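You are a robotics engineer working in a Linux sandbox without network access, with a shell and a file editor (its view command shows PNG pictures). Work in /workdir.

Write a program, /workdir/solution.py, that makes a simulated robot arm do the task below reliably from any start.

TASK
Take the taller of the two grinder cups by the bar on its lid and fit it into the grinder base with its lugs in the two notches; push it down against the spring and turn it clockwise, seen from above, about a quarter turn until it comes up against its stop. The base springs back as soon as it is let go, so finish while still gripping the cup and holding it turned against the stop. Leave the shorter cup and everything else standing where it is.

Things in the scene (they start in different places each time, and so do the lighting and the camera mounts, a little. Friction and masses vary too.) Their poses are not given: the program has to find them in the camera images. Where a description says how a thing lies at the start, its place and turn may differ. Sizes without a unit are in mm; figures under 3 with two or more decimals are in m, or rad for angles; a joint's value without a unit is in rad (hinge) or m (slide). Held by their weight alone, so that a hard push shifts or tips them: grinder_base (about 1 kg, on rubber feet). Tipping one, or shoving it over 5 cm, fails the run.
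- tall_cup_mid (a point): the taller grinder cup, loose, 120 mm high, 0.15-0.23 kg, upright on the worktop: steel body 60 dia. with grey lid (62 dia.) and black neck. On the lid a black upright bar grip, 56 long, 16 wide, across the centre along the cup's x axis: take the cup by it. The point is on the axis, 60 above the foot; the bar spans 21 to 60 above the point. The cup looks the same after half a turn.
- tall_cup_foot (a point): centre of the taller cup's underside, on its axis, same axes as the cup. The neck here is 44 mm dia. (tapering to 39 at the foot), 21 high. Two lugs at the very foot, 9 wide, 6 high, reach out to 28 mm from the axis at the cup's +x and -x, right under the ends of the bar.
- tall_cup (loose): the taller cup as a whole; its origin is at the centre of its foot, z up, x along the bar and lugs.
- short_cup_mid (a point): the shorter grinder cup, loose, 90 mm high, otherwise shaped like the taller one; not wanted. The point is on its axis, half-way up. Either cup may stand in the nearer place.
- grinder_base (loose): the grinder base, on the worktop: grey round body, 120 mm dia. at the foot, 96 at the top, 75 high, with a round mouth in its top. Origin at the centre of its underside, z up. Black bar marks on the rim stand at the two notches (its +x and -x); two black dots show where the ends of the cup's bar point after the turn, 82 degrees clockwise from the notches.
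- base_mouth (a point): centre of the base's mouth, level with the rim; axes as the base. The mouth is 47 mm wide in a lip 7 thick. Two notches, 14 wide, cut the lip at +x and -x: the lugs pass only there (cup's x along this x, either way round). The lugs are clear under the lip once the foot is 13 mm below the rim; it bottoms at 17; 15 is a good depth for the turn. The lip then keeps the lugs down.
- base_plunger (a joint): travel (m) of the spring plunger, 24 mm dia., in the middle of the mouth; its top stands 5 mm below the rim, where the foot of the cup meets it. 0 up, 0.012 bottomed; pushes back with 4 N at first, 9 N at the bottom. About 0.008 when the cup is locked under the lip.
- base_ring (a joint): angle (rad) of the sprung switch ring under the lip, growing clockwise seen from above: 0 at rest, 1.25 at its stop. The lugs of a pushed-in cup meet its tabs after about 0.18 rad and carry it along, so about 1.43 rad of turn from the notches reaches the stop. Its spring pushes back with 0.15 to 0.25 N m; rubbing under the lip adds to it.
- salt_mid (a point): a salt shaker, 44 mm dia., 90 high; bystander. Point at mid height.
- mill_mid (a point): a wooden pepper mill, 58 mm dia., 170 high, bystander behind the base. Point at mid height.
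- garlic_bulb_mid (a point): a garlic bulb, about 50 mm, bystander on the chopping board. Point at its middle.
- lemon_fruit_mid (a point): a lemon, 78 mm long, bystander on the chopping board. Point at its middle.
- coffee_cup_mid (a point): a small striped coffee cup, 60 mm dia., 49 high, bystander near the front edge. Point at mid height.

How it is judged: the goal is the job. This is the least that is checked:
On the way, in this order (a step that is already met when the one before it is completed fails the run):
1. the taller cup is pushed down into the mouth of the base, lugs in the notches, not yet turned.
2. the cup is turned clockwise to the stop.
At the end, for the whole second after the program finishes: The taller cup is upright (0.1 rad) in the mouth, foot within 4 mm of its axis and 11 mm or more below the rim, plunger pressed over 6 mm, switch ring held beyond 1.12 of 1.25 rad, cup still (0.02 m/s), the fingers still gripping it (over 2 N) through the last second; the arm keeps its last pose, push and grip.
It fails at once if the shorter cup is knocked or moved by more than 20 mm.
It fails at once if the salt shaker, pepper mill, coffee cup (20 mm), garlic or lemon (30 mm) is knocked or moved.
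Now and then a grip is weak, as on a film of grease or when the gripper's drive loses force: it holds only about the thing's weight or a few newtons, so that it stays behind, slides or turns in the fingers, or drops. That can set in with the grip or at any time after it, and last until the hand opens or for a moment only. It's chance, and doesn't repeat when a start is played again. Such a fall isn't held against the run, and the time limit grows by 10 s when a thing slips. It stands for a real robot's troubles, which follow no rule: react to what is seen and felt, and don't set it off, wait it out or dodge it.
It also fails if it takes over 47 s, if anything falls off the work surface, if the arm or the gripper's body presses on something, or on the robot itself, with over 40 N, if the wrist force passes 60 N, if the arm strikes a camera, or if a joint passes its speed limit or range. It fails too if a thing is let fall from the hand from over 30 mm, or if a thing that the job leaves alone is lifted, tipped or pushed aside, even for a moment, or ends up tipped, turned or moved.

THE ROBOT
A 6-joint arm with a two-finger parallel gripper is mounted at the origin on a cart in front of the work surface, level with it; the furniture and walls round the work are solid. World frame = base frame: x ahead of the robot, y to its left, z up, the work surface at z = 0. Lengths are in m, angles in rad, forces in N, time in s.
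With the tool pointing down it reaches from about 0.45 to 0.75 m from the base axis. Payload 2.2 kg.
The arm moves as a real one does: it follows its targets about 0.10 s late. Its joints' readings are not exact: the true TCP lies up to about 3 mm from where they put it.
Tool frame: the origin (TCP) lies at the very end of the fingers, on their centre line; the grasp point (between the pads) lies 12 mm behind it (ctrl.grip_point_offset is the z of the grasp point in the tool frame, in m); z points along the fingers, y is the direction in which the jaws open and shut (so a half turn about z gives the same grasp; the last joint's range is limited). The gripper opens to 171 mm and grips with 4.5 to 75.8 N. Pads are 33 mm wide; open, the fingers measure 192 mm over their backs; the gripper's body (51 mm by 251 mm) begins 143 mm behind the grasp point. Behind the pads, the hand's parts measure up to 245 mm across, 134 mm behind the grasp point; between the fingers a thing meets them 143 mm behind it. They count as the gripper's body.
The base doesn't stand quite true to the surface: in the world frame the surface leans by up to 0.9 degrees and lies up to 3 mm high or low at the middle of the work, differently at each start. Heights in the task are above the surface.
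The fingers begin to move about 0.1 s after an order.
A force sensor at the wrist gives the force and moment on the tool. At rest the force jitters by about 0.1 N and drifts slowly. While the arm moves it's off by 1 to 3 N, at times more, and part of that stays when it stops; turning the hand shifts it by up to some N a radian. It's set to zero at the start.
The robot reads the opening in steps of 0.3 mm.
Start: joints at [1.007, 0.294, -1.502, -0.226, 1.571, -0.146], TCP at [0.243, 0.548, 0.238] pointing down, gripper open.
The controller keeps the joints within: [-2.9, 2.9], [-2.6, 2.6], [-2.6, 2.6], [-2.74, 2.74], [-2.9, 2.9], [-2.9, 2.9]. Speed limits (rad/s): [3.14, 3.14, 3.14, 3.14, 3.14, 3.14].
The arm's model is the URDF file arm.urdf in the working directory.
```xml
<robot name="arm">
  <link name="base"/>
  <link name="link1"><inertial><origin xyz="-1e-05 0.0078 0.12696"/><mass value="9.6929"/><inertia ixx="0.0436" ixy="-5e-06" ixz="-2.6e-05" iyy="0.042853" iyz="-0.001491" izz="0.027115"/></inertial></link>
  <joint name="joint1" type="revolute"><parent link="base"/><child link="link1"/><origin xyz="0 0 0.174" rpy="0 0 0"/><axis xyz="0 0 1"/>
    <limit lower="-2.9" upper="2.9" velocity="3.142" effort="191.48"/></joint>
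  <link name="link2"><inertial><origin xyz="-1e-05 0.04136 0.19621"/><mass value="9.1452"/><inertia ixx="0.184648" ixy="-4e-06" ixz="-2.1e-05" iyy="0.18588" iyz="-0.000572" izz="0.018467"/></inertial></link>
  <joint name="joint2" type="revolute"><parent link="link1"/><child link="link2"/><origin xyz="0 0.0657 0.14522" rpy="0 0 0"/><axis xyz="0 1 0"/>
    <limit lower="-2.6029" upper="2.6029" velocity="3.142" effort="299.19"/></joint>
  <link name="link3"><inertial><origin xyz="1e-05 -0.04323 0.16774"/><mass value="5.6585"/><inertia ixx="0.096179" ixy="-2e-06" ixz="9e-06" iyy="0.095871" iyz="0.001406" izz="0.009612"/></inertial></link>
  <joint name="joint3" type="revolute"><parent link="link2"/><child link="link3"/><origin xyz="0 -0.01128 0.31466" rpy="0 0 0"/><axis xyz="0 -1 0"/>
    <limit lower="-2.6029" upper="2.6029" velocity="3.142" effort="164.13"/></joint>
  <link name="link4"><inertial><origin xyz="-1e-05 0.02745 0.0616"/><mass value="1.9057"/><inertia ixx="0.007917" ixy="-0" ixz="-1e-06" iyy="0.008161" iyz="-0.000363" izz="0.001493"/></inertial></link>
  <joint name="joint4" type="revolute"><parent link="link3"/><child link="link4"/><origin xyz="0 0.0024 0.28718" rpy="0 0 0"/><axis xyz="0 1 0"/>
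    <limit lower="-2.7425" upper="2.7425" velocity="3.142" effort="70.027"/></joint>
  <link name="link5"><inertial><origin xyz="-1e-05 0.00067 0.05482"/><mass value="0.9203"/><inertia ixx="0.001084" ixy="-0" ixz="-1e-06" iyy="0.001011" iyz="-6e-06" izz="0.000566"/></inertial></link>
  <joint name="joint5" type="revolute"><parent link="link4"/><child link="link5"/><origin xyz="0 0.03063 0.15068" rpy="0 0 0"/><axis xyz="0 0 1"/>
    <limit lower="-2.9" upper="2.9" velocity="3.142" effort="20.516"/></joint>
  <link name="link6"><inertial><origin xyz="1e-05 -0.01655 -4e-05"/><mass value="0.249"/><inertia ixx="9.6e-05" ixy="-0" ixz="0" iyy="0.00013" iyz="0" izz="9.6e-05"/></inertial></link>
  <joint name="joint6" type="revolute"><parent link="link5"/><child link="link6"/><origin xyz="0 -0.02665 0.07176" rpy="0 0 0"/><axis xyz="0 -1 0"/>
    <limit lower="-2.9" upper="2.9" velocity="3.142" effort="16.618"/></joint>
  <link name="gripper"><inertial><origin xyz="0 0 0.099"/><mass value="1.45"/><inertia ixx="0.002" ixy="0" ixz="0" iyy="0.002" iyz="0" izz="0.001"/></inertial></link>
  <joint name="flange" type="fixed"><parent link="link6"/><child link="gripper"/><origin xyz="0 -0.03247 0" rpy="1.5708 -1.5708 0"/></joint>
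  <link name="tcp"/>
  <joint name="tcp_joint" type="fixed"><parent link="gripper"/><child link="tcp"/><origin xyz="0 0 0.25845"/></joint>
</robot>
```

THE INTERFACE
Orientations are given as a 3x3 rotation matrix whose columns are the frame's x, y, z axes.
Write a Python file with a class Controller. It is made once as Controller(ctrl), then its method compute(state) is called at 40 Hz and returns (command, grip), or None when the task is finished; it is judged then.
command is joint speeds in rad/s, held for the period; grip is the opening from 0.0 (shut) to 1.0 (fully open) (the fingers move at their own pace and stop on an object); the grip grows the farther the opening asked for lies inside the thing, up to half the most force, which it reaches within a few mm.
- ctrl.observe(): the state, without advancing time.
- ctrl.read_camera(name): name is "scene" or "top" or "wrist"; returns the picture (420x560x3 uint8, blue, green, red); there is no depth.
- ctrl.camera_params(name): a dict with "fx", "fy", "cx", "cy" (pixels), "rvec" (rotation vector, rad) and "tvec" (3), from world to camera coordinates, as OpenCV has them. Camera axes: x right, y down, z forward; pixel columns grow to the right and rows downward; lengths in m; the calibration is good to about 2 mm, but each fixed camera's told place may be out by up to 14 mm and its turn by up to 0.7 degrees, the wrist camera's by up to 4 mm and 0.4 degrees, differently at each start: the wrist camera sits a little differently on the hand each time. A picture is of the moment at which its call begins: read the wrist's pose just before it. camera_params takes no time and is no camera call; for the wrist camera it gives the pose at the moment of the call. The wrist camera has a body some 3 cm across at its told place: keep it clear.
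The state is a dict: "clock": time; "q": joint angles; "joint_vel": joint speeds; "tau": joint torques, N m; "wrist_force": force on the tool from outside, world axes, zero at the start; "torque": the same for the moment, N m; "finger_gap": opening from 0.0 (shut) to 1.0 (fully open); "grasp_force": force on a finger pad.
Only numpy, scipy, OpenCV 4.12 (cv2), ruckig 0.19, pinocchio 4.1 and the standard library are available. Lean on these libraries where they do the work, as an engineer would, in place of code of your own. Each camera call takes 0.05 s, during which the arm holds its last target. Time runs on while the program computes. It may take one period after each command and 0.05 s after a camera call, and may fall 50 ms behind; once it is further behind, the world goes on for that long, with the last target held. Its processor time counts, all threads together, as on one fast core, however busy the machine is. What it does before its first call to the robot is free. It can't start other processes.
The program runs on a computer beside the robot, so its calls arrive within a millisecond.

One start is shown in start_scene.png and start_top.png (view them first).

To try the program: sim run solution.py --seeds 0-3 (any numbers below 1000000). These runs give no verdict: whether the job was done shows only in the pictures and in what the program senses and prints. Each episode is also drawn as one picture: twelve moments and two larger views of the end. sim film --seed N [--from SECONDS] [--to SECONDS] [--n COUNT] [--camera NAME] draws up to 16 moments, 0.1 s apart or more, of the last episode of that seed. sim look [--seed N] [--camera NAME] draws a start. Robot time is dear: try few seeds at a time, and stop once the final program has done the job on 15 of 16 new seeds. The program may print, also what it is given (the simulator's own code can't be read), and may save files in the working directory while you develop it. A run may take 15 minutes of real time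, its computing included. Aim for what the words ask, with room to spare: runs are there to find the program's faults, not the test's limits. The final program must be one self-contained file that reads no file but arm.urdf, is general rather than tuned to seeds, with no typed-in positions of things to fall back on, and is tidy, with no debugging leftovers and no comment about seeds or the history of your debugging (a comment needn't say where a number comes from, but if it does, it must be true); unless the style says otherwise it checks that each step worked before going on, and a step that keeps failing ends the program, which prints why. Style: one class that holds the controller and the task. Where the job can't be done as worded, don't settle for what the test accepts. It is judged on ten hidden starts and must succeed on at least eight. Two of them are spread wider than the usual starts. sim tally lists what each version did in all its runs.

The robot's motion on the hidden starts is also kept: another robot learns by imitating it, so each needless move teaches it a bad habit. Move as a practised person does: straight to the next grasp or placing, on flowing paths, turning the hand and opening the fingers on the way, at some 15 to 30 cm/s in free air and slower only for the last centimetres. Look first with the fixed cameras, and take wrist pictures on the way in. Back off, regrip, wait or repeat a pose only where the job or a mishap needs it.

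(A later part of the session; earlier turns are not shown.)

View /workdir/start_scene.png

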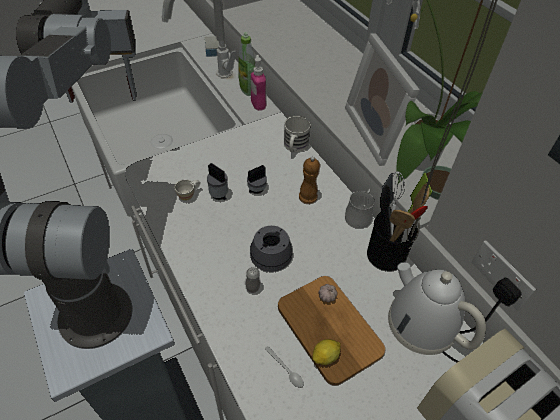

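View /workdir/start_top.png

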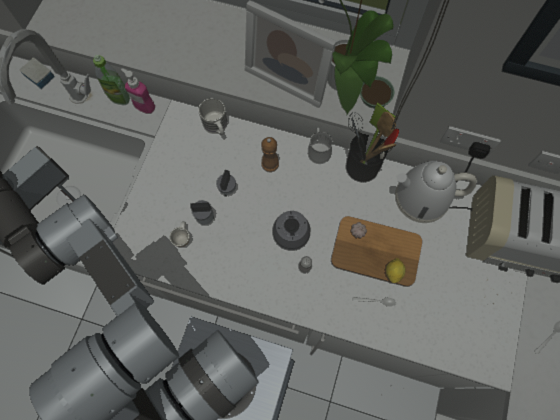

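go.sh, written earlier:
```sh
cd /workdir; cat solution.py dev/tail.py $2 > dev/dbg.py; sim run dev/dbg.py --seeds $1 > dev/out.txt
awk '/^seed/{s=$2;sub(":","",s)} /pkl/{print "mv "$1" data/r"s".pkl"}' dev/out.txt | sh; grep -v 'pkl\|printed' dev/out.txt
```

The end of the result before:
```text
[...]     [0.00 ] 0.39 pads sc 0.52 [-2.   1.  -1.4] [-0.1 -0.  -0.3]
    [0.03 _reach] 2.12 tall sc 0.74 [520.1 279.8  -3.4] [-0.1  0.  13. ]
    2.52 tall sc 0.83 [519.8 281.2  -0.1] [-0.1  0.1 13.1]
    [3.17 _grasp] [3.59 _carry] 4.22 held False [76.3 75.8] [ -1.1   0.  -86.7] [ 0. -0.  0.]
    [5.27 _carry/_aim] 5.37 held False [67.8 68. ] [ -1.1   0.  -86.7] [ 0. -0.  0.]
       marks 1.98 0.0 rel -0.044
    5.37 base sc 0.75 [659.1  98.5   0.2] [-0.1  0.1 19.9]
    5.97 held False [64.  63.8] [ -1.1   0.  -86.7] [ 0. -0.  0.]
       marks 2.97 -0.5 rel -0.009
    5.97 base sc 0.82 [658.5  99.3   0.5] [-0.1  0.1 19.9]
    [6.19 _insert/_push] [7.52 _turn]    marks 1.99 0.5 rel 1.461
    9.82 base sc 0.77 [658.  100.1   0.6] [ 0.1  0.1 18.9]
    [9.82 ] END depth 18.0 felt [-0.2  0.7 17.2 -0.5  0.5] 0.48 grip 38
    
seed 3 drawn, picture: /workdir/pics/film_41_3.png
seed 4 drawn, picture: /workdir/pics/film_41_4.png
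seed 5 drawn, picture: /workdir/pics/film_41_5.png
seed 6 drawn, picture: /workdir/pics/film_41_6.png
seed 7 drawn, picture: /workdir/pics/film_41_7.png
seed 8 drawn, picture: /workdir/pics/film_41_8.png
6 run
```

```bash
cd /workdir; python3 dev/log.py 3 7 12 4; python3 dev/log.py 4 2.3 4.1 2|cut -c1-150; python3 dev/ov.py 3 6; python3 -c "
import pickle,numpy as np
L=pickle.load(open('data/r4.pkl','rb'))['L'];t=np.array([l[0]['clock'] for l in L]);import sys;sys.path.insert(0,'.')
from solution import *
c=Controller(None);P=[]
for l in L: c.state=l[0];P.append(c._hand()[:3,3])
print((np.linalg.norm(np.diff(P,axis=0),axis=1)/np.diff(t)*100).round().astype(int)[:260])"
```

View /workdir/m.png

```text
7.02 rry/_aim [504.2 -71.4 183.0] 0.113 [-0.3  0.3 -1.3] 0.115 F [ 0.5 -0.8 -1.0] M -0.05 -0.05 -0.012 g 15.9 37.9
7.12 rry/_aim [504.4 -71.3 178.7] 0.108 [-0.2  0.2  3.5] 0.113 F [-0.1 -0.3 -2.5] M 0.00 0.07 -0.001 g 15.9 37.9
7.22 rt/_push [504.4 -71.3 172.9] 0.108 [ 1.7 -0.6  9.0] 0.109 F [ 0.8 -0.5 -0.4] M -0.05 -0.07 -0.001 g 15.9 37.9
7.32 rt/_push [504.4 -71.3 169.7] 0.108 [ 0.4 -0.3  5.2] 0.108 F [-0.2 -0.6 -2.1] M -0.04 -0.01 -0.007 g 15.9 37.9
7.42 rt/_push [504.4 -71.3 167.2] 0.108 [-1.2  0.2  1.6] 0.107 F [-0.5 -0.2 -3.3] M -0.01 0.07 -0.007 g 15.9 37.9
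7.52 rt/_push [504.4 -71.3 164.7] 0.108 [ 0.1 -0.2  3.0] 0.107 F [ 0.4 -0.5 -2.0] M -0.04 -0.02 -0.005 g 15.9 37.9
7.62 rt/_push [504.4 -71.3 162.2] 0.108 [ 0.4 -0.3  3.5] 0.107 F [ 0.1 -0.5 -1.8] M -0.03 0.00 -0.002 g 15.9 37.9
7.72 rt/_push [504.4 -71.3 159.7] 0.108 [ 0.0 -0.2  3.1] 0.107 F [-0.0 -0.6 -1.9] M -0.03 0.02 -0.003 g 15.9 37.9
7.82 rt/_push [504.4 -71.3 157.2] 0.108 [ 0.1 -0.2  3.1] 0.107 F [-0.1 -0.7 -1.7] M -0.03 0.01 -0.009 g 15.9 37.9
7.92 rt/_push [504.4 -71.3 154.7] 0.108 [ 0.1 -0.2  3.1] 0.107 F [-0.1 -0.6 -1.7] M -0.04 0.01 -0.008 g 15.9 37.9
8.02 rt/_push [504.4 -71.3 152.2] 0.108 [ 0.0 -0.2  3.0] 0.107 F [-0.2 -0.6 -1.6] M -0.03 0.01 -0.000 g 15.9 37.9
8.12 rt/_push [504.3 -71.3 150.0] 0.108 [ 0.5 -0.3  3.3] 0.107 F [-2.4 -0.1  3.4] M 0.26 0.93 -0.000 g 15.9 37.9
8.22 rt/_push [504.2 -71.3 148.1] 0.108 [ 0.6 -0.4  2.9] 0.107 F [-2.6  0.2  3.5] M 0.30 0.86 -0.017 g 15.9 37.9
8.32 rt/_push [504.1 -71.3 146.5] 0.108 [ 0.8 -0.4  2.8] 0.107 F [-2.7  0.2  5.1] M 0.33 0.95 -0.016 g 15.9 37.9
8.42 rt/_push [503.9 -71.2 145.0] 0.108 [ 0.9 -0.4  2.7] 0.107 F [-2.8  0.2  5.5] M 0.35 0.99 -0.016 g 15.9 37.9
8.52 rt/_push [503.8 -71.2 143.6] 0.108 [ 1.0 -0.4  2.8] 0.107 F [-2.9  0.7  6.2] M 0.37 1.09 -0.015 g 15.9 37.9
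8.62 rt/_push [503.6 -71.1 142.3] 0.108 [ 1.2 -0.4  2.8] 0.107 F [-3.2  0.9  6.7] M 0.39 1.12 -0.014 g 15.9 37.9
8.72 rt/_push [503.4 -71.1 141.1] 0.108 [ 1.4 -0.5  2.9] 0.108 F [-3.4  0.9  7.2] M 0.40 1.12 -0.015 g 15.9 37.9
8.82 rt/_push [503.3 -71.0 139.9] 0.108 [ 1.5 -0.5  2.9] 0.108 F [-3.3  0.9  7.6] M 0.40 1.12 -0.009 g 15.9 37.9
8.92 rt/_push [503.1 -71.0 138.9] 0.108 [ 1.7 -0.6  2.9] 0.107 F [-4.4  1.1 10.4] M 0.47 1.32 -0.009 g 15.9 37.9
9.02 _turn [502.6 -70.8 138.9] 0.102 [ 2.5 -0.8  2.9] 0.108 F [-9.1  2.8 18.7] M 1.02 3.30 -0.018 g 15.9 37.9
9.12 _turn [502.1 -70.7 139.0] 0.062 [ 3.0 -0.9  2.8] 0.102 F [-9.0  2.7 20.7] M 1.08 3.33 0.063 g 15.9 37.9
9.22 _turn [501.7 -70.5 139.1] -0.026 [ 3.2 -0.8  2.7] 0.066 F [-5.6  2.0 16.3] M 0.83 1.93 0.081 g 15.9 37.9
9.32 _turn [501.6 -70.4 138.9] -0.142 [ 3.2 -1.0  3.0] -0.015 F [-1.8 -0.2 11.2] M 0.32 0.53 0.036 g 15.9 37.9
9.42 _turn [501.5 -70.4 138.7] -0.262 [ 3.2 -1.0  3.2] -0.124 F [-2.9  0.8 13.0] M 0.36 0.81 0.223 g 15.9 37.9
9.52 _turn [501.3 -70.4 138.6] -0.382 [ 3.3 -1.2  3.3] -0.242 F [-3.5 -0.1 14.9] M 0.33 1.26 0.241 g 15.9 37.9
9.62 _turn [501.1 -70.3 138.5] -0.502 [ 3.4 -1.5  3.3] -0.362 F [-3.2 -0.5 14.6] M 0.16 1.09 0.231 g 15.9 37.9
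9.72 _turn [501.0 -70.3 138.4] -0.622 [ 3.5 -1.6  3.5] -0.482 F [-3.2 -0.9 14.7] M 0.08 1.16 0.267 g 15.9 37.9
9.82 _turn [500.8 -70.3 138.3] -0.742 [ 3.5 -1.8  3.5] -0.602 F [-3.8 -0.6 15.9] M 0.07 1.42 0.270 g 15.9 37.9
9.92 _turn [500.6 -70.3 138.3] -0.862 [ 3.5 -2.0  3.6] -0.722 F [-3.4 -1.2 15.4] M -0.11 1.22 0.254 g 15.9 37.9
10.02 _turn [500.4 -70.3 138.1] -0.982 [ 3.6 -2.1  3.7] -0.841 F [-3.6 -1.1 14.7] M -0.19 1.19 0.279 g 15.9 37.9
10.12 _turn [500.2 -70.3 138.1] -1.099 [ 3.6 -2.2  3.7] -0.961 F [-5.0 -1.0 16.7] M -0.12 1.58 0.289 g 15.9 37.9
10.22 _turn [499.9 -70.3 138.1] -1.187 [ 3.7 -2.4  3.8] -1.077 F [-4.5 -1.9 16.4] M -0.21 1.53 0.274 g 15.9 37.9
10.32 _turn [499.7 -70.4 138.0] -1.229 [ 3.7 -2.5  3.8] -1.168 F [-4.3 -2.5 16.0] M -0.29 1.38 0.261 g 15.9 37.9
10.42 _turn [499.5 -70.4 138.0] -1.253 [ 3.7 -2.5  3.9] -1.219 F [-4.2 -2.1 15.3] M -0.31 1.23 0.272 g 15.9 37.9
10.52 _turn [499.3 -70.4 137.9] -1.273 [ 3.8 -2.5  4.0] -1.247 F [-3.7 -1.9 15.8] M -0.31 1.13 0.283 g 15.9 37.9
10.62 _turn [499.2 -70.4 137.8] -1.293 [ 3.8 -2.4  4.0] -1.268 F [-3.3 -2.2 15.3] M -0.30 1.03 0.283 g 15.9 37.9
10.72 _turn [499.0 -70.4 137.8] -1.313 [ 3.9 -2.4  4.1] -1.288 F [-2.8 -2.0 15.1] M -0.29 0.98 0.288 g 15.9 37.9
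10.82 _turn [498.9 -70.5 137.7] -1.333 [ 4.0 -2.4  4.2] -1.308 F [-3.1 -1.7 15.9] M -0.27 0.96 0.289 g 15.9 37.9
10.92 _turn [498.7 -70.5 137.6] -1.352 [ 4.0 -2.4  4.2] -1.328 F [-3.2 -2.0 16.0] M -0.26 0.93 0.290 g 15.9 37.9
11.02 _turn [498.6 -70.5 137.6] -1.372 [ 4.1 -2.4  4.3] -1.347 F [-2.6 -1.9 15.8] M -0.26 0.87 0.290 g 15.9 37.9
11.12 _turn [498.5 -70.5 137.5] -1.372 [ 4.1 -2.4  4.4] -1.363 F [-2.2 -2.1 15.2] M -0.34 0.72 0.562 g 15.9 37.9
11.22 _turn [498.5 -70.5 137.5] -1.372 [ 4.2 -2.4  4.4] -1.368 F [-2.2 -2.1 15.3] M -0.31 0.64 0.566 g 15.9 37.9
2.30 _reach [624.5 247.1 235.0] 0.809 [-24.6  18.8   1.4] 0.831 F [ 0.2  0.8 -0.3] M -0.00 0.00 -0.000 g 44.0 0.0
2.35 _reach [633.5 240.1 231.1] 0.801 [-22.4  17.3   5.1] 0.821 F [ 1.1  0.3 -0.1] M -0.01 -0.01 0.007 g 44.0 0.0
2.40 _reach [645.7 230.5 216.9] 0.790 [-23.6  18.5  18.5] 0.811 F [ 1.0 -0.2  0.1] M -0.05 -0.06 0.000 g 44.0 0.0
2.50 _reach [649.0 228.0 208.1] 0.787 [-8.7  5.9 18.7] 0.793 F [ 3.0 -3.2  0.5] M -0.30 -0.27 -0.003 g 44.0 0.0
2.55 _reach [651.4 226.9 199.1] 0.788 [-6.8  3.2 19.9] 0.789 F [ 0.3 -0.8  0.2] M -0.10 -0.05 0.002 g 44.0 0.0
2.60 _reach [654.4 226.7 190.3] 0.794 [-5.4  1.2 20.8] 0.787 F [0.1 0.1 1.3] M 0.01 -0.05 -0.000 g 44.0 0.0
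2.65 _reach [658.3 226.8 181.5] 0.802 [-6.2 -1.1 20.0] 0.787 F [ 0.6 -1.0  1.2] M -0.12 -0.06 0.007 g 44.0 0.0
2.70 _reach [662.4 227.0 172.7] 0.811 [-8.4 -1.9 18.9] 0.791 F [ 0.0 -0.7 -1.0] M -0.08 0.04 -0.001 g 44.0 0.0
2.75 _reach [666.1 227.1 164.0] 0.819 [-9.2 -1.4 18.6] 0.799 F [-0.8  0.4 -0.1] M -0.00 0.07 -0.004 g 44.0 0.0
2.80 _reach [668.4 227.2 156.0] 0.824 [-7.6 -0.9 18.0] 0.808 F [-0.6  0.4  0.5] M 0.03 0.00 0.001 g 44.0 0.0
2.85 _reach [669.2 227.2 147.2] 0.826 [-4.9 -0.9 17.7] 0.816 F [1.0 0.8 0.1] M 0.02 -0.09 0.000 g 44.0 0.0
2.95 _reach [669.2 227.2 143.5] 0.826 [-1.3 -1.0  4.1] 0.823 F [ 1.5  1.5 -0.5] M 0.02 -0.19 -0.003 g 44.0 0.0
3.00 _reach [669.2 227.3 142.5] 0.826 [-2.3 -1.2 -1.1] 0.825 F [-0.3  0.4 -3.5] M -0.04 0.03 0.002 g 44.0 0.0
3.05 _reach [669.2 227.4 141.0] 0.824 [-1.9 -0.9 -1.3] 0.825 F [-0.5  0.3 -2.5] M 0.01 0.04 0.000 g 44.0 0.0
3.10 _reach [669.1 227.5 137.5] 0.822 [-0.3 -0.6  3.4] 0.825 F [-0.6  0.3 -0.5] M -0.02 0.04 0.003 g 44.0 0.0
3.15 _reach [669.1 227.7 132.4] 0.821 [ 1.8 -0.0 10.3] 0.825 F [0.4 0.6 1.6] M -0.00 -0.04 -0.002 g 44.0 0.0
3.20 _reach [669.1 227.7 126.6] 0.820 [ 3.2  0.7 16.1] 0.823 F [0.8 0.3 2.1] M -0.01 -0.01 0.005 g 44.0 0.0
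3.25 _reach [669.1 227.7 120.6] 0.820 [ 3.6  1.3 18.9] 0.823 F [0.6 1.0 2.2] M 0.02 -0.02 -0.002 g 44.0 0.0
3.30 _reach [669.1 227.7 114.6] 0.820 [ 2.6  1.5 18.0] 0.822 F [1.0 0.7 2.0] M 0.02 -0.01 -0.005 g 44.0 0.0
3.35 _reach [669.1 227.7 108.6] 0.820 [ 0.7  1.2 15.1] 0.822 F [0.9 1.1 0.1] M 0.01 0.01 0.007 g 44.0 0.0
3.40 _reach [669.1 227.7 102.6] 0.820 [-0.8  0.8 12.7] 0.822 F [ 0.5  0.5 -0.9] M -0.02 0.04 0.007 g 44.0 0.0
3.45 _reach [669.1 227.7  96.9] 0.820 [-1.2  0.7 11.8] 0.821 F [ 0.9 -0.0 -0.6] M -0.02 0.02 0.001 g 44.0 0.0
3.50 _reach [669.1 227.7  92.1] 0.820 [-0.9  0.8 10.9] 0.821 F [ 0.1  0.7 -0.1] M 0.00 -0.01 0.005 g 44.0 0.0
3.55 _reach [669.1 227.7  89.2] 0.820 [-0.6  0.9  8.5] 0.821 F [0.3 0.4 0.1] M 0.01 -0.01 0.002 g 44.0 0.0
3.60 _grasp [669.1 227.7  88.0] 0.820 [-0.8  0.8  4.3] 0.821 F [ 0.9  1.2 -0.3] M 0.00 -0.03 0.005 g 44.0 0.0
3.65 _grasp [669.1 227.7  87.8] 0.820 [-1.5  0.6 -0.0] 0.821 F [-0.1  0.9 -2.2] M 0.00 -0.01 0.002 g 44.0 0.0
3.70 _grasp [669.1 227.7  87.8] 0.820 [-1.9  0.6 -2.3] 0.821 F [-0.4  0.3 -1.7] M -0.01 0.04 -0.007 g 44.0 0.0
3.75 _grasp [669.1 227.7  87.8] 0.820 [-1.3  0.7 -2.0] 0.821 F [-0.3  0.4 -1.0] M 0.00 0.04 0.005 g 41.3 0.0
3.80 _grasp [669.1 227.7  87.8] 0.820 [ 0.1  1.0 -0.4] 0.821 F [0.4 0.4 0.8] M 0.02 -0.04 -0.000 g 36.1 0.0
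3.85 _grasp [669.1 227.7  87.8] 0.820 [0.7 1.1 0.7] 0.821 F [0.2 0.6 0.8] M 0.01 -0.02 0.002 g 30.3 0.0
3.90 _grasp [669.1 227.7  87.8] 0.820 [0.6 1.0 0.8] 0.821 F [-0.1  0.5 -0.2] M 0.01 0.03 -0.005 g 24.1 0.0
3.95 _grasp [669.1 227.7  87.8] 0.820 [0.7 0.9 1.0] 0.821 F [-0.1  0.6 -0.0] M 0.02 0.02 -0.008 g 17.8 0.0
4.00 _grasp [669.1 227.7  87.8] 0.820 [0.7 0.8 1.0] 0.821 F [ 0.4  0.9 -0.5] M 0.07 -0.04 0.001 g 15.9 37.8
4.05 _carry [669.1 227.7  88.0] 0.820 [0.7 0.8 0.9] 0.821 F [0.3 1.1 0.1] M 0.22 -0.10 0.009 g 15.9 37.8
4.10 _carry [669.1 227.7  89.0] 0.820 [ 0.7  0.6 -0.2] 0.820 F [0.4 1.2 0.6] M 0.24 -0.13 0.011 g 15.9 37.8
[ 0  1  0  0  0  1  1  2  3  6  8 10 13 16 18 21 23 25 26 27 28 28 29 28
 28 28 28 28 28 28 28 28 28 28 28 28 28 28 28 28 28 28 28 28 28 28 28 28
 28 28 28 28 28 28 28 28 28 28 28 28 28 28 28 28 28 28 28 28 28 28 28 28
 28 28 28 28 28 28 28 28 28 27 26 24 21 18 18 19 20 21 21 20 19 19 19 19
 20 20 19 17 14 10  6  2  3  5  6  5  4  3  5  8 12 16 18 19 18 16 14 13
 12 11 11 11 11 10 10  8  6  3  1  2  4  5  3  2  1  0  0  0  0  0  0  0
  0  0  0  0  1  2  3  4  5  6  9 14 18 22 25 27 29 30 31 31 30 31 26 19
 15 14 12 11  9  7  5  7 10 12 14 15 16 18 19 20 21 21 21 21 21 21 21 21
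 21 21 21 21 21 21 21 21 21 21 21 21 21 21 20 20 19 17 15 11  7  4  4  4
  3  3  3  4  6  8 10 12 14 14 14 14 12 11  8  6  2  4  5  4  3  2  2  2
  2  2  3  5  7  9  9 10  8  6  4  2  2  2  2  1  1  2  3  3]
```

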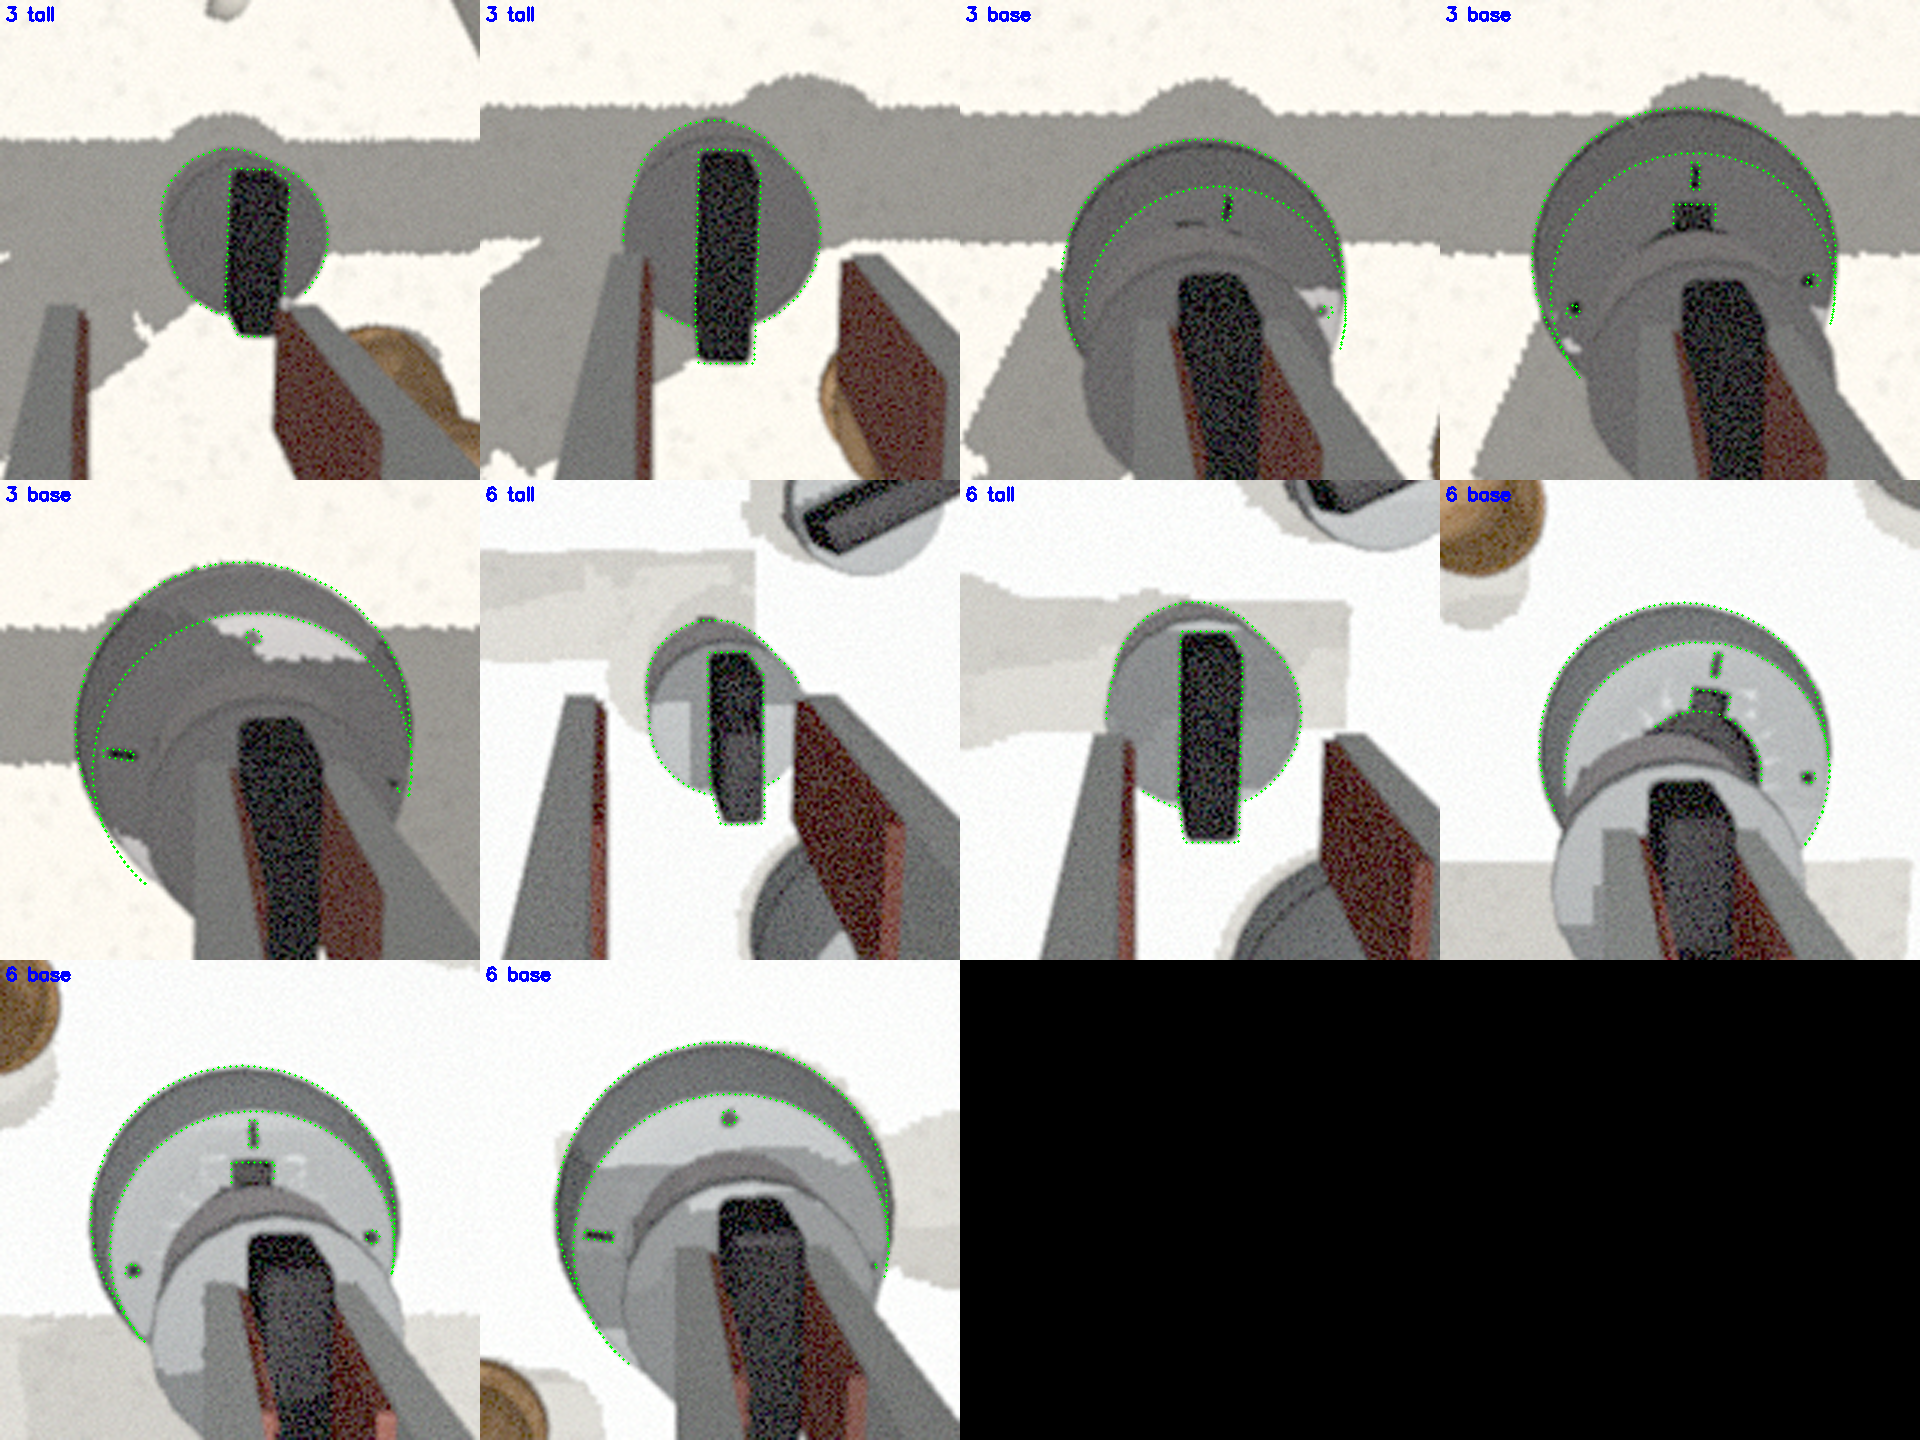

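```bash
cd /workdir; PYTHONPATH=dev python3 - <<'E'
from ed import *
between('        yaw = self._grasp_yaw()\n','    def _grasp(self)','''        arrival = self._stroke(np.r_[self.cup[:3, 3] + (0, 0, LOOK_HEIGHT), self._grasp_yaw()])
        lowered = self._stroke(self._over_cup(GRASP_HEIGHT), speed=0.14, start=arrival - 0.4)
        views = []
        for moment, span in ((arrival - 0.3, 0.036), (lowered - 0.8, 0.008)):
            yield from self._until(moment)
            views.append((yield from self._wrist_picture()))
            if not self._see_cup(views, span):
                raise RuntimeWarning("the cup is not where it was expected")
            if self.cup[2, 3] < 0.7 * (SHORT - TALL):
                raise RuntimeError("seen from close by, this is not the taller cup")
            self._stroke(self._over_cup(GRASP_HEIGHT), duration=0.35)
        if self.cup[2, 3] < RIM / 2:
            self.home = self.cup[:3, 3].copy()
        yield from self._until(lowered - 0.15)

''')
rep('LOOK_HEIGHT = 0.230         # of the fingertips when looking for a lost cup','LOOK_HEIGHT = 0.235         # of the fingertips when first looking at the cup')
between('        yield from self._until(lifted - 0.35','    def _aim(','''        above = np.r_[self.base[:2, 3], self.goal[2], self._entry_yaw(self.goal[3])]
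        arrival = self._stroke(above, start=lifted - 0.42)
        self._stroke(self._over_mouth(AIM_HEIGHT), duration=0.75, start=max(lifted, arrival - 0.35))
        yield from self._until(lifted - 0.4, self._check_grip)
        self._see_held_cup((yield from self._wrist_picture()))
        if self.shifted:
            raise RuntimeWarning("the cup slides in the fingers")
        # From here on the mouth is the nearest safe place to renew a weak grip.
        yield from self._until(arrival - 0.25, self._check_held)
        yield from self._aim(0.036)

''')
rep('''duration=0.2 if close else 0.55)''','duration=0.2 if close else 0.45)')
rep('''            span = 0.008
            goal = self._over_mouth(AIM_HEIGHT)
            close = (np.abs(goal - self.goal) < (0.004, 0.004, 0.008, 0.06)).all()
''','''            goal = self._over_mouth(AIM_HEIGHT)
            close = span < 0.02 and (np.abs(goal - self.goal) < (0.004, 0.004, 0.008, 0.06)).all()
            span = 0.008
''')
rep('arrival = self._stroke(goal, duration=0.2 if','self._stroke(goal, duration=0.2 if')
rep('self._until(arrival - 0.05, self._check_held)','self._until(self._path_end() - 0.12, self._check_held)')
rep('self._over_mouth(0.006), duration=0.3) - 0.15)','self._over_mouth(0.008), duration=0.4) - 0.15)')
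rep('''    def _halt(self):''','''    def _path_end(self):
        return max(start + progress.duration for start, progress, _ in self.strokes)

    def _halt(self):''')
between('        request.max_velocity','        progress = ruckig','''        rate = min(speed / length, spin / angle)
        request.max_velocity = [rate]
        request.max_acceleration = [rate / 0.3]
        request.max_jerk = [min(rate / 0.04, 32 / duration ** 3)]
''')
rep('duration=None, start=0.0','duration=0.1, start=0.0')
rep('''        """Add a straight move from the last goal to a new one; returns the time it ends."""''','''        """Add a straight move, of at least a duration, from the last goal; returns the time it ends."""''')
rep('max(left - 0.09, 0)','max(left - 0.05, 0)');rep('start=slowing - 0.18','start=slowing - 0.3')
rep('''        self.rest = np.mean(self.wrenches, axis=0)
        while self._felt()[2] < BOTTOMED:
            self._check_held()
''','''        self.rest = np.mean(self.wrenches, axis=0)
        free_until = self._depth(0)
        while self._felt()[2] < BOTTOMED:
            self._check_held()
            if self._felt()[2] < 2:
                free_until = self._depth(0)
''')
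rep('''        self.in_mouth = self._depth(-self.held[2, 3]) > 0.012
''','''        sprung = self.in_mouth or self._depth(0) - free_until > PLUNGER_TRAVEL / 2
        self.in_mouth = sprung and self._depth(-self.held[2, 3]) > 0.010
''')
rep('''            if np.linalg.norm(self.goal[:2] - self.cup[:2, 3]) > 0.03:      # back''','''            if np.linalg.norm(self.goal[:2] - self.cup[:2, 3]) > 0.04:      # back''')
between('            foot = self.goal[2] + self.held','            self.rest = np.mean','''            near = np.r_[self.cup[:2, 3], self.cup[2, 3] - self.held[2, 3] + 0.012, self.goal[3]]
            if near[2] < self.goal[2]:
                yield from self._until(self._stroke(near, speed=0.2))
''')
rep('SEEN_SPREAD = (0.01, 0.01, 0.0005, 0.002, 0.002, 0.2)       # once its height has been measured','BASE_SPREAD = (0.01, 0.01, 0.0008, 0.002, 0.002, 0.2)       # half hidden, it tells little of its height')
rep('''        spread = STANDING_SPREAD if span > 0.02 else SEEN_SPREAD
        pose = self._refine([view], "base", pose, spread)''','''        pose = self._refine([view], "base", pose, BASE_SPREAD)''')
rep('''        self.base = self._refine([view], "base", self._pose(pose[:3, 3], self._yaw(pose) + turn), spread)''','''        pose = self._pose(np.r_[pose[:2, 3], self.base[2, 3]], self._yaw(pose) + turn)
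        self.base = self._refine([view], "base", pose, BASE_SPREAD)''')
rep('(0.060, 0.014), (0.060, 0.002)','(0.0601, 0.014), (0.0601, 0.0)')
s=open('solution.py').read().replace('STANDING_SPREAD','CUP_SPREAD');open('solution.py','w').write(s)
E
cat > dev/t6.py <<'E'
import sys,pickle,time;sys.path.insert(0,'.')
from solution import *
np.set_printoptions(precision=1,suppress=True,linewidth=170)
c=Controller(None)
for f in sys.argv[1:]:
    d=pickle.load(open(f,'rb'));B=[x[5] for x in d['F'] if x[0]=='base'][0];c.base=c._pose(B[:3,3]*(1,1,0),c._yaw(B))
    H=[l[3] for l in d['L'] if l[1]=='_turn'][0];o='%s true z %.1f hand %s'%(f,1e3*(H[2,3]-.0865+.017-.075),H[:2,3]*1e3)
    for n,t,v in [x for x in d['V'] if len(x[2]['covers'])>2][1:3]:
        v=c._toned(v,cv2.cvtColor(v['picture'].astype(np.float32),cv2.COLOR_BGR2GRAY));c._see_base(v,.008);o+=' %s'%(c.base[:3,3]*1e3)
    print(o)
E
python3 dev/t6.py data/r[2-8].pkl; bash dev/go.sh 9-15
```

```text
data/r2.pkl true z -1.3 hand [637.2 -30.3] [637.2 -32.   -0. ] [636.9 -30.3   0.4]
data/r3.pkl true z -2.7 hand [504.9 -71.6] [502.8 -71.9   0.3] [503.1 -71.5   1.1]
data/r4.pkl true z 3.6 hand [646.9  39.9] [644.3  40.2   0.6] [644.1  40.8   0.9]
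data/r5.pkl true z 1.5 hand [545.9  90.8] [544.2  90.8   0.5] [543.9  91.    0.9]
data/r6.pkl true z -0.1 hand [646.7  44.6] [644.5  44.3   0.6] [644.3  44.7   1. ]
data/r7.pkl true z 2.9 hand [477.3  70.7] [474.8  70.7   0.9] [474.9  71.2   2.1]
data/r8.pkl true z -0.2 hand [661.1  99.6] [659.   98.4  -0. ] [658.5  99.3   0.3]
seed 9: ran (11.02 s, 0.19 s of it while the program computed)
  peaks (forces smoothed over 0.04 s; joint_speed as a share of its limit): {'wrist_N': 20.43, 'joint_speed': 0.43}
    [0.00 ] 0.32 pads sc 0.39 [-0.7 -1.8 -1.2] [-0. -0. -0.]
    [0.03 _reach] 1.47 tall sc 0.79 [370.8 336.7  -1.8] [ -0.1  -0.  -77.2]
    2.07 tall sc 0.82 [369.9 337.7  -0.8] [ -0.1  -0.1 -77.2]
    [2.62 _grasp] [3.04 _carry] 3.62 held False [71.8 72.6] [ -0.5   0.  -85.7] [ 0. -0.  0.]
    [5.27 _carry/_aim] 5.37 held False [74.  73.7] [ -0.5   0.  -85.7] [ 0. -0.  0.]
       marks 1.98 -0.5 rel 0.061
    5.37 base sc 0.72 [527.8 -90.   -0.8] [-0.2  0.2 19. ]
    5.92 held False [76.9 76.9] [ -0.5   0.  -85.7] [ 0. -0.  0.]
       marks 2.98 0.0 rel -0.002
    5.92 base sc 0.73 [527.1 -88.5  -0.9] [-0.1  0.2 18.9]
    [6.17 _insert/_push] [7.42 _turn]    marks 1.97 0.5 rel 1.468
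    9.62 base sc 0.72 [526.6 -88.6   0.2] [-0.1  0.1 18.3]
    [9.62 ] END depth 16.9 felt [-2.3 -0.8 17.6 -0.3  0.6] 0.56 grip 38
    
seed 10: ran (11.0 s, 0.23 s of it while the program computed)
  peaks (forces smoothed over 0.04 s; joint_speed as a share of its limit): {'wrist_N': 18.61, 'joint_speed': 0.38}
    [0.00 ] 0.35 pads sc 0.40 [-3.   2.6 -4.6] [0.1 0.  0. ]
    [0.03 _reach] 2.17 tall sc 0.79 [517.8 204.8  -0. ] [  0.    0.1 -12.7]
    2.77 tall sc 0.81 [517.7 205.2   1.8] [ -0.1   0.1 -12.9]
    [3.33 _grasp] [3.75 _carry] 4.33 held False [63.8 62.9] [ -0.5   0.  -85.9] [ 0. -0.  0.]
    [5.17 _carry/_aim] 5.28 held False [66.2 64.4] [ -0.5   0.  -85.9] [ 0. -0.  0.]
       marks 2.97 0.0 rel -0.031
    5.28 base sc 0.70 [635.4  10.1  -0. ] [ -0.1   0.1 -24.3]
    5.80 held False [57.  53.1] [ -0.5   0.  -85.9] [ 0. -0.  0.]
       marks 2.97 0.0 rel 0.001
    5.80 base sc 0.76 [635.1  10.6   0.4] [ -0.    0.2 -24.3]
    [6.05 _insert/_push] [7.40 _turn]    marks 1.99 0.0 rel 1.460
    9.60 base sc 0.74 [635.3  10.8   1.2] [  0.1   0.1 -24.9]
    [9.60 ] END depth 18.4 felt [-1.1 -1.6 16.8 -0.4  0.7] 0.60 grip 38
    
seed 11: ran (11.17 s, 0.28 s of it while the program computed)
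  peaks (forces smoothed over 0.04 s; joint_speed as a share of its limit): {'wrist_N': 22.28, 'joint_speed': 0.42}
    [0.00 ] 0.40 pads sc 0.41 [-3.9 -1.8 -3.7] [-0.2  0.  -0.1]
    [0.03 _reach] 1.60 tall sc 0.66 [360.  319.2  -8.7] [-0.   0.  52.9]
    2.20 tall sc 0.83 [358.9 322.8  -5.2] [-0.2  0.  58.4]
    [2.75 _grasp] [3.17 _carry] 3.77 held False [78.4 77.4] [ -0.1   0.  -85.3] [ 0. -0.  0.]
    [5.35 _carry/_aim] 5.45 held False [71.3 71.2] [ -0.1   0.  -85.3] [ 0. -0.  0.]
       marks 2.89 1.0 rel -0.049
    5.45 base sc 0.72 [ 419.5 -102.5   -1.4] [ -0.1   0.  -33.6]
    5.97 held False [68.2 68.3] [ -0.1   0.  -85.3] [ 0. -0.  0.]
       marks 2.95 1.0 rel 0.030
    5.97 base sc 0.80 [419.7 -99.2  -1. ] [ -0.1   0.1 -32.7]
    [6.22 _insert/_push] [7.60 _turn]    marks 1.98 0.0 rel 1.451
    9.78 base sc 0.77 [419.9 -98.4  -0.7] [  0.1  -0.1 -33.7]
    [9.78 ] END depth 18.5 felt [-0.9  1.1 17.5  0.1  0.5] 0.45 grip 38
    
seed 12: ran (11.14 s, 0.22 s of it while the program computed)
  peaks (forces smoothed over 0.04 s; joint_speed as a share of its limit): {'wrist_N': 18.75, 'joint_speed': 0.38}
    [0.00 ] 0.34 pads sc 0.59 [0.2 0.5 0.2] [ 0.1 -0.  -0.1]
    [0.03 _reach] 2.12 tall sc 0.79 [540.6 282.8   5.8] [  0.1  -0.  -59.4]
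    2.69 tall sc 0.83 [540.1 282.6   1.1] [  0.1  -0.1 -59.1]
    [3.24 _grasp] [3.67 _carry] 4.24 held False [82.  76.5] [  0.1   0.  -86.3] [ 0. -0.  0.]
    [5.44 _carry/_aim] 5.54 held False [75.2 71.1] [  0.1   0.  -86.3] [ 0. -0.  0.]
       marks 1.98 -1.0 rel -0.016
    5.54 base sc 0.80 [499.5 -38.7   0.5] [ -0.   -0.1 -22.5]
    6.07 held False [65.9 63.1] [  0.1   0.  -86.3] [ 0. -0.  0.]
       marks 2.97 0.0 rel 0.003
    6.07 base sc 0.76 [499.6 -38.3   1.7] [  0.   -0.1 -22.4]
    [6.32 _insert/_push] [7.57 _turn]    marks 1.96 -0.5 rel 1.453
    9.74 base sc 0.73 [499.7 -38.3   2.6] [ -0.   -0.2 -22.5]
    [9.74 ] END depth 16.1 felt [-1.3 -1.4 17.5 -0.3  0.5] 0.61 grip 38
    
seed 13: ran (13.71 s, 0.26 s of it while the program computed)
  peaks (forces smoothed over 0.04 s; joint_speed as a share of its limit): {'wrist_N': 17.97, 'joint_speed': 0.6}
    [0.00 ] 0.38 pads sc 0.46 [-0.9 -2.4 -0.6] [-0.1 -0.  -0.1]
    [0.03 _reach] 2.51 tall sc 0.61 [587.  163.9   4.5] [ -0.   -0.  -67.6]
    3.11 tall sc 0.74 [586.2 164.    1.8] [ -0.1   0.  -67.8]
    [3.66 _grasp] [4.08 _carry] Mishap: the grip is weak
    [4.28 _put_down] [5.18 _let_go] 5.68 tall sc 0.75 [584.9 165.9  -1.7] [ -0.1  -0.  -67.7]
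    [6.08 _grasp] [6.51 _carry] 7.08 held False [75.4 75.7] [  0.5   0.  -85.6] [ 0. -0.  0.]
    [7.76 _carry/_aim] 7.86 held False [65.2 65.4] [  0.5   0.  -85.6] [ 0. -0.  0.]
       marks 1.97 0.0 rel -0.028
    7.86 base sc 0.75 [631.1  14.9  -0.5] [ -0.1  -0.  -16.6]
    8.41 held False [55.8 57.7] [  0.5   0.  -85.6] [ 0. -0.  0.]
       marks 2.92 -0.5 rel -0.004
    8.41 base sc 0.71 [631.   15.2   0.1] [ -0.    0.  -16.3]
    [8.66 _insert/_push] [10.08 _turn]    marks 1.95 1.0 rel 1.478
    12.31 base sc 0.72 [629.8  15.9   0.5] [ -0.    0.1 -17.2]
    [12.31 ] END depth 19.9 felt [-0.8 -1.3 17.5 -0.3  0.5] 0.58 grip 38
    
seed 14: ran (11.03 s, 0.21 s of it while the program computed)
  peaks (forces smoothed over 0.04 s; joint_speed as a share of its limit): {'wrist_N': 21.27, 'joint_speed': 0.48}
    [0.00 ] 0.33 pads sc 0.36 [-2.6 -0.9 -1.9] [ 0.  -0.  -0.1]
    [0.03 _reach] 1.63 tall sc 0.63 [374.2 280.6  -5.7] [ -0.   -0.  -63.3]
    2.23 tall sc 0.77 [374.  281.1  -4.6] [  0.   -0.1 -63.5]
    [2.78 _grasp] [3.21 _carry] 3.81 held False [66.1 66.1] [ -0.4   0.  -85.3] [ 0. -0.  0.]
    [5.16 _carry/_aim] 5.26 held False [60.2 60.2] [ -0.4   0.  -85.3] [ 0. -0.  0.]
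       marks 1.98 -0.5 rel 0.036
    5.26 base sc 0.71 [626.1  -2.9  -0.3] [-0.1 -0.  25.1]
    5.78 held False [57.1 58. ] [ -0.4   0.  -85.3] [ 0. -0.  0.]
       marks 2.95 0.0 rel -0.007
    5.78 base sc 0.61 [625.6  -2.3  -0.3] [-0.  -0.  24.8]
    [6.03 _insert/_push] [7.43 _turn]    marks 1.96 0.0 rel 1.469
    9.63 base sc 0.69 [626.   -2.5   1.7] [-0.2 -0.1 24.7]
    [9.63 ] END depth 19.8 felt [-1.6 -0.9 17.7 -0.5  0.5] 0.71 grip 38
    
seed 15: ran (11.07 s, 0.23 s of it while the program computed)
  peaks (forces smoothed over 0.04 s; joint_speed as a share of its limit): {'wrist_N': 18.9, 'joint_speed': 0.43}
    [0.00 ] 0.35 pads sc 0.43 [-0.8  3.7  0.2] [-0.   0.  -0.1]
    [0.03 _reach] 2.20 tall sc 0.68 [444.1 155.5   0.6] [  0.1  -0.  -53. ]
    2.80 tall sc 0.80 [444.2 157.3   1.6] [  0.2   0.1 -52.3]
    [3.35 _grasp] [3.77 _carry] 4.35 held False [78.9 77.3] [  0.3   0.  -85.3] [ 0. -0.  0.]
    [5.33 _carry/_aim] 5.42 held False [76.8 74.2] [  0.3   0.  -85.3] [ 0. -0.  0.]
       marks 2.87 0.0 rel -0.020
    5.42 base sc 0.72 [693.3  86.6   0.2] [ -0.    0.1 -31. ]
    5.95 held False [74.6 68.4] [  0.3   0.  -85.3] [ 0. -0.  0.]
       marks 2.97 0.0 rel -0.011
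    5.95 base sc 0.78 [691.3  87.3   0.2] [  0.1   0.1 -31.7]
    [6.20 _insert/_push] [7.50 _turn]    marks 1.99 0.0 rel 1.449
    9.68 base sc 0.73 [692.5  87.7  -0.2] [  0.3   0.1 -32.5]
    [9.68 ] END depth 15.4 felt [-1.9 -1.5 16.9 -0.4  0.5] 0.45 grip 38
    
seed 9 drawn, picture: /workdir/pics/film_48_9.png
seed 10 drawn, picture: /workdir/pics/film_48_10.png
seed 11 drawn, picture: /workdir/pics/film_48_11.png
seed 12 drawn, picture: /workdir/pics/film_48_12.png
seed 13 drawn, picture: /workdir/pics/film_48_13.png
seed 14 drawn, picture: /workdir/pics/film_48_14.png
seed 15 drawn, picture: /workdir/pics/film_48_15.png
7 run
```

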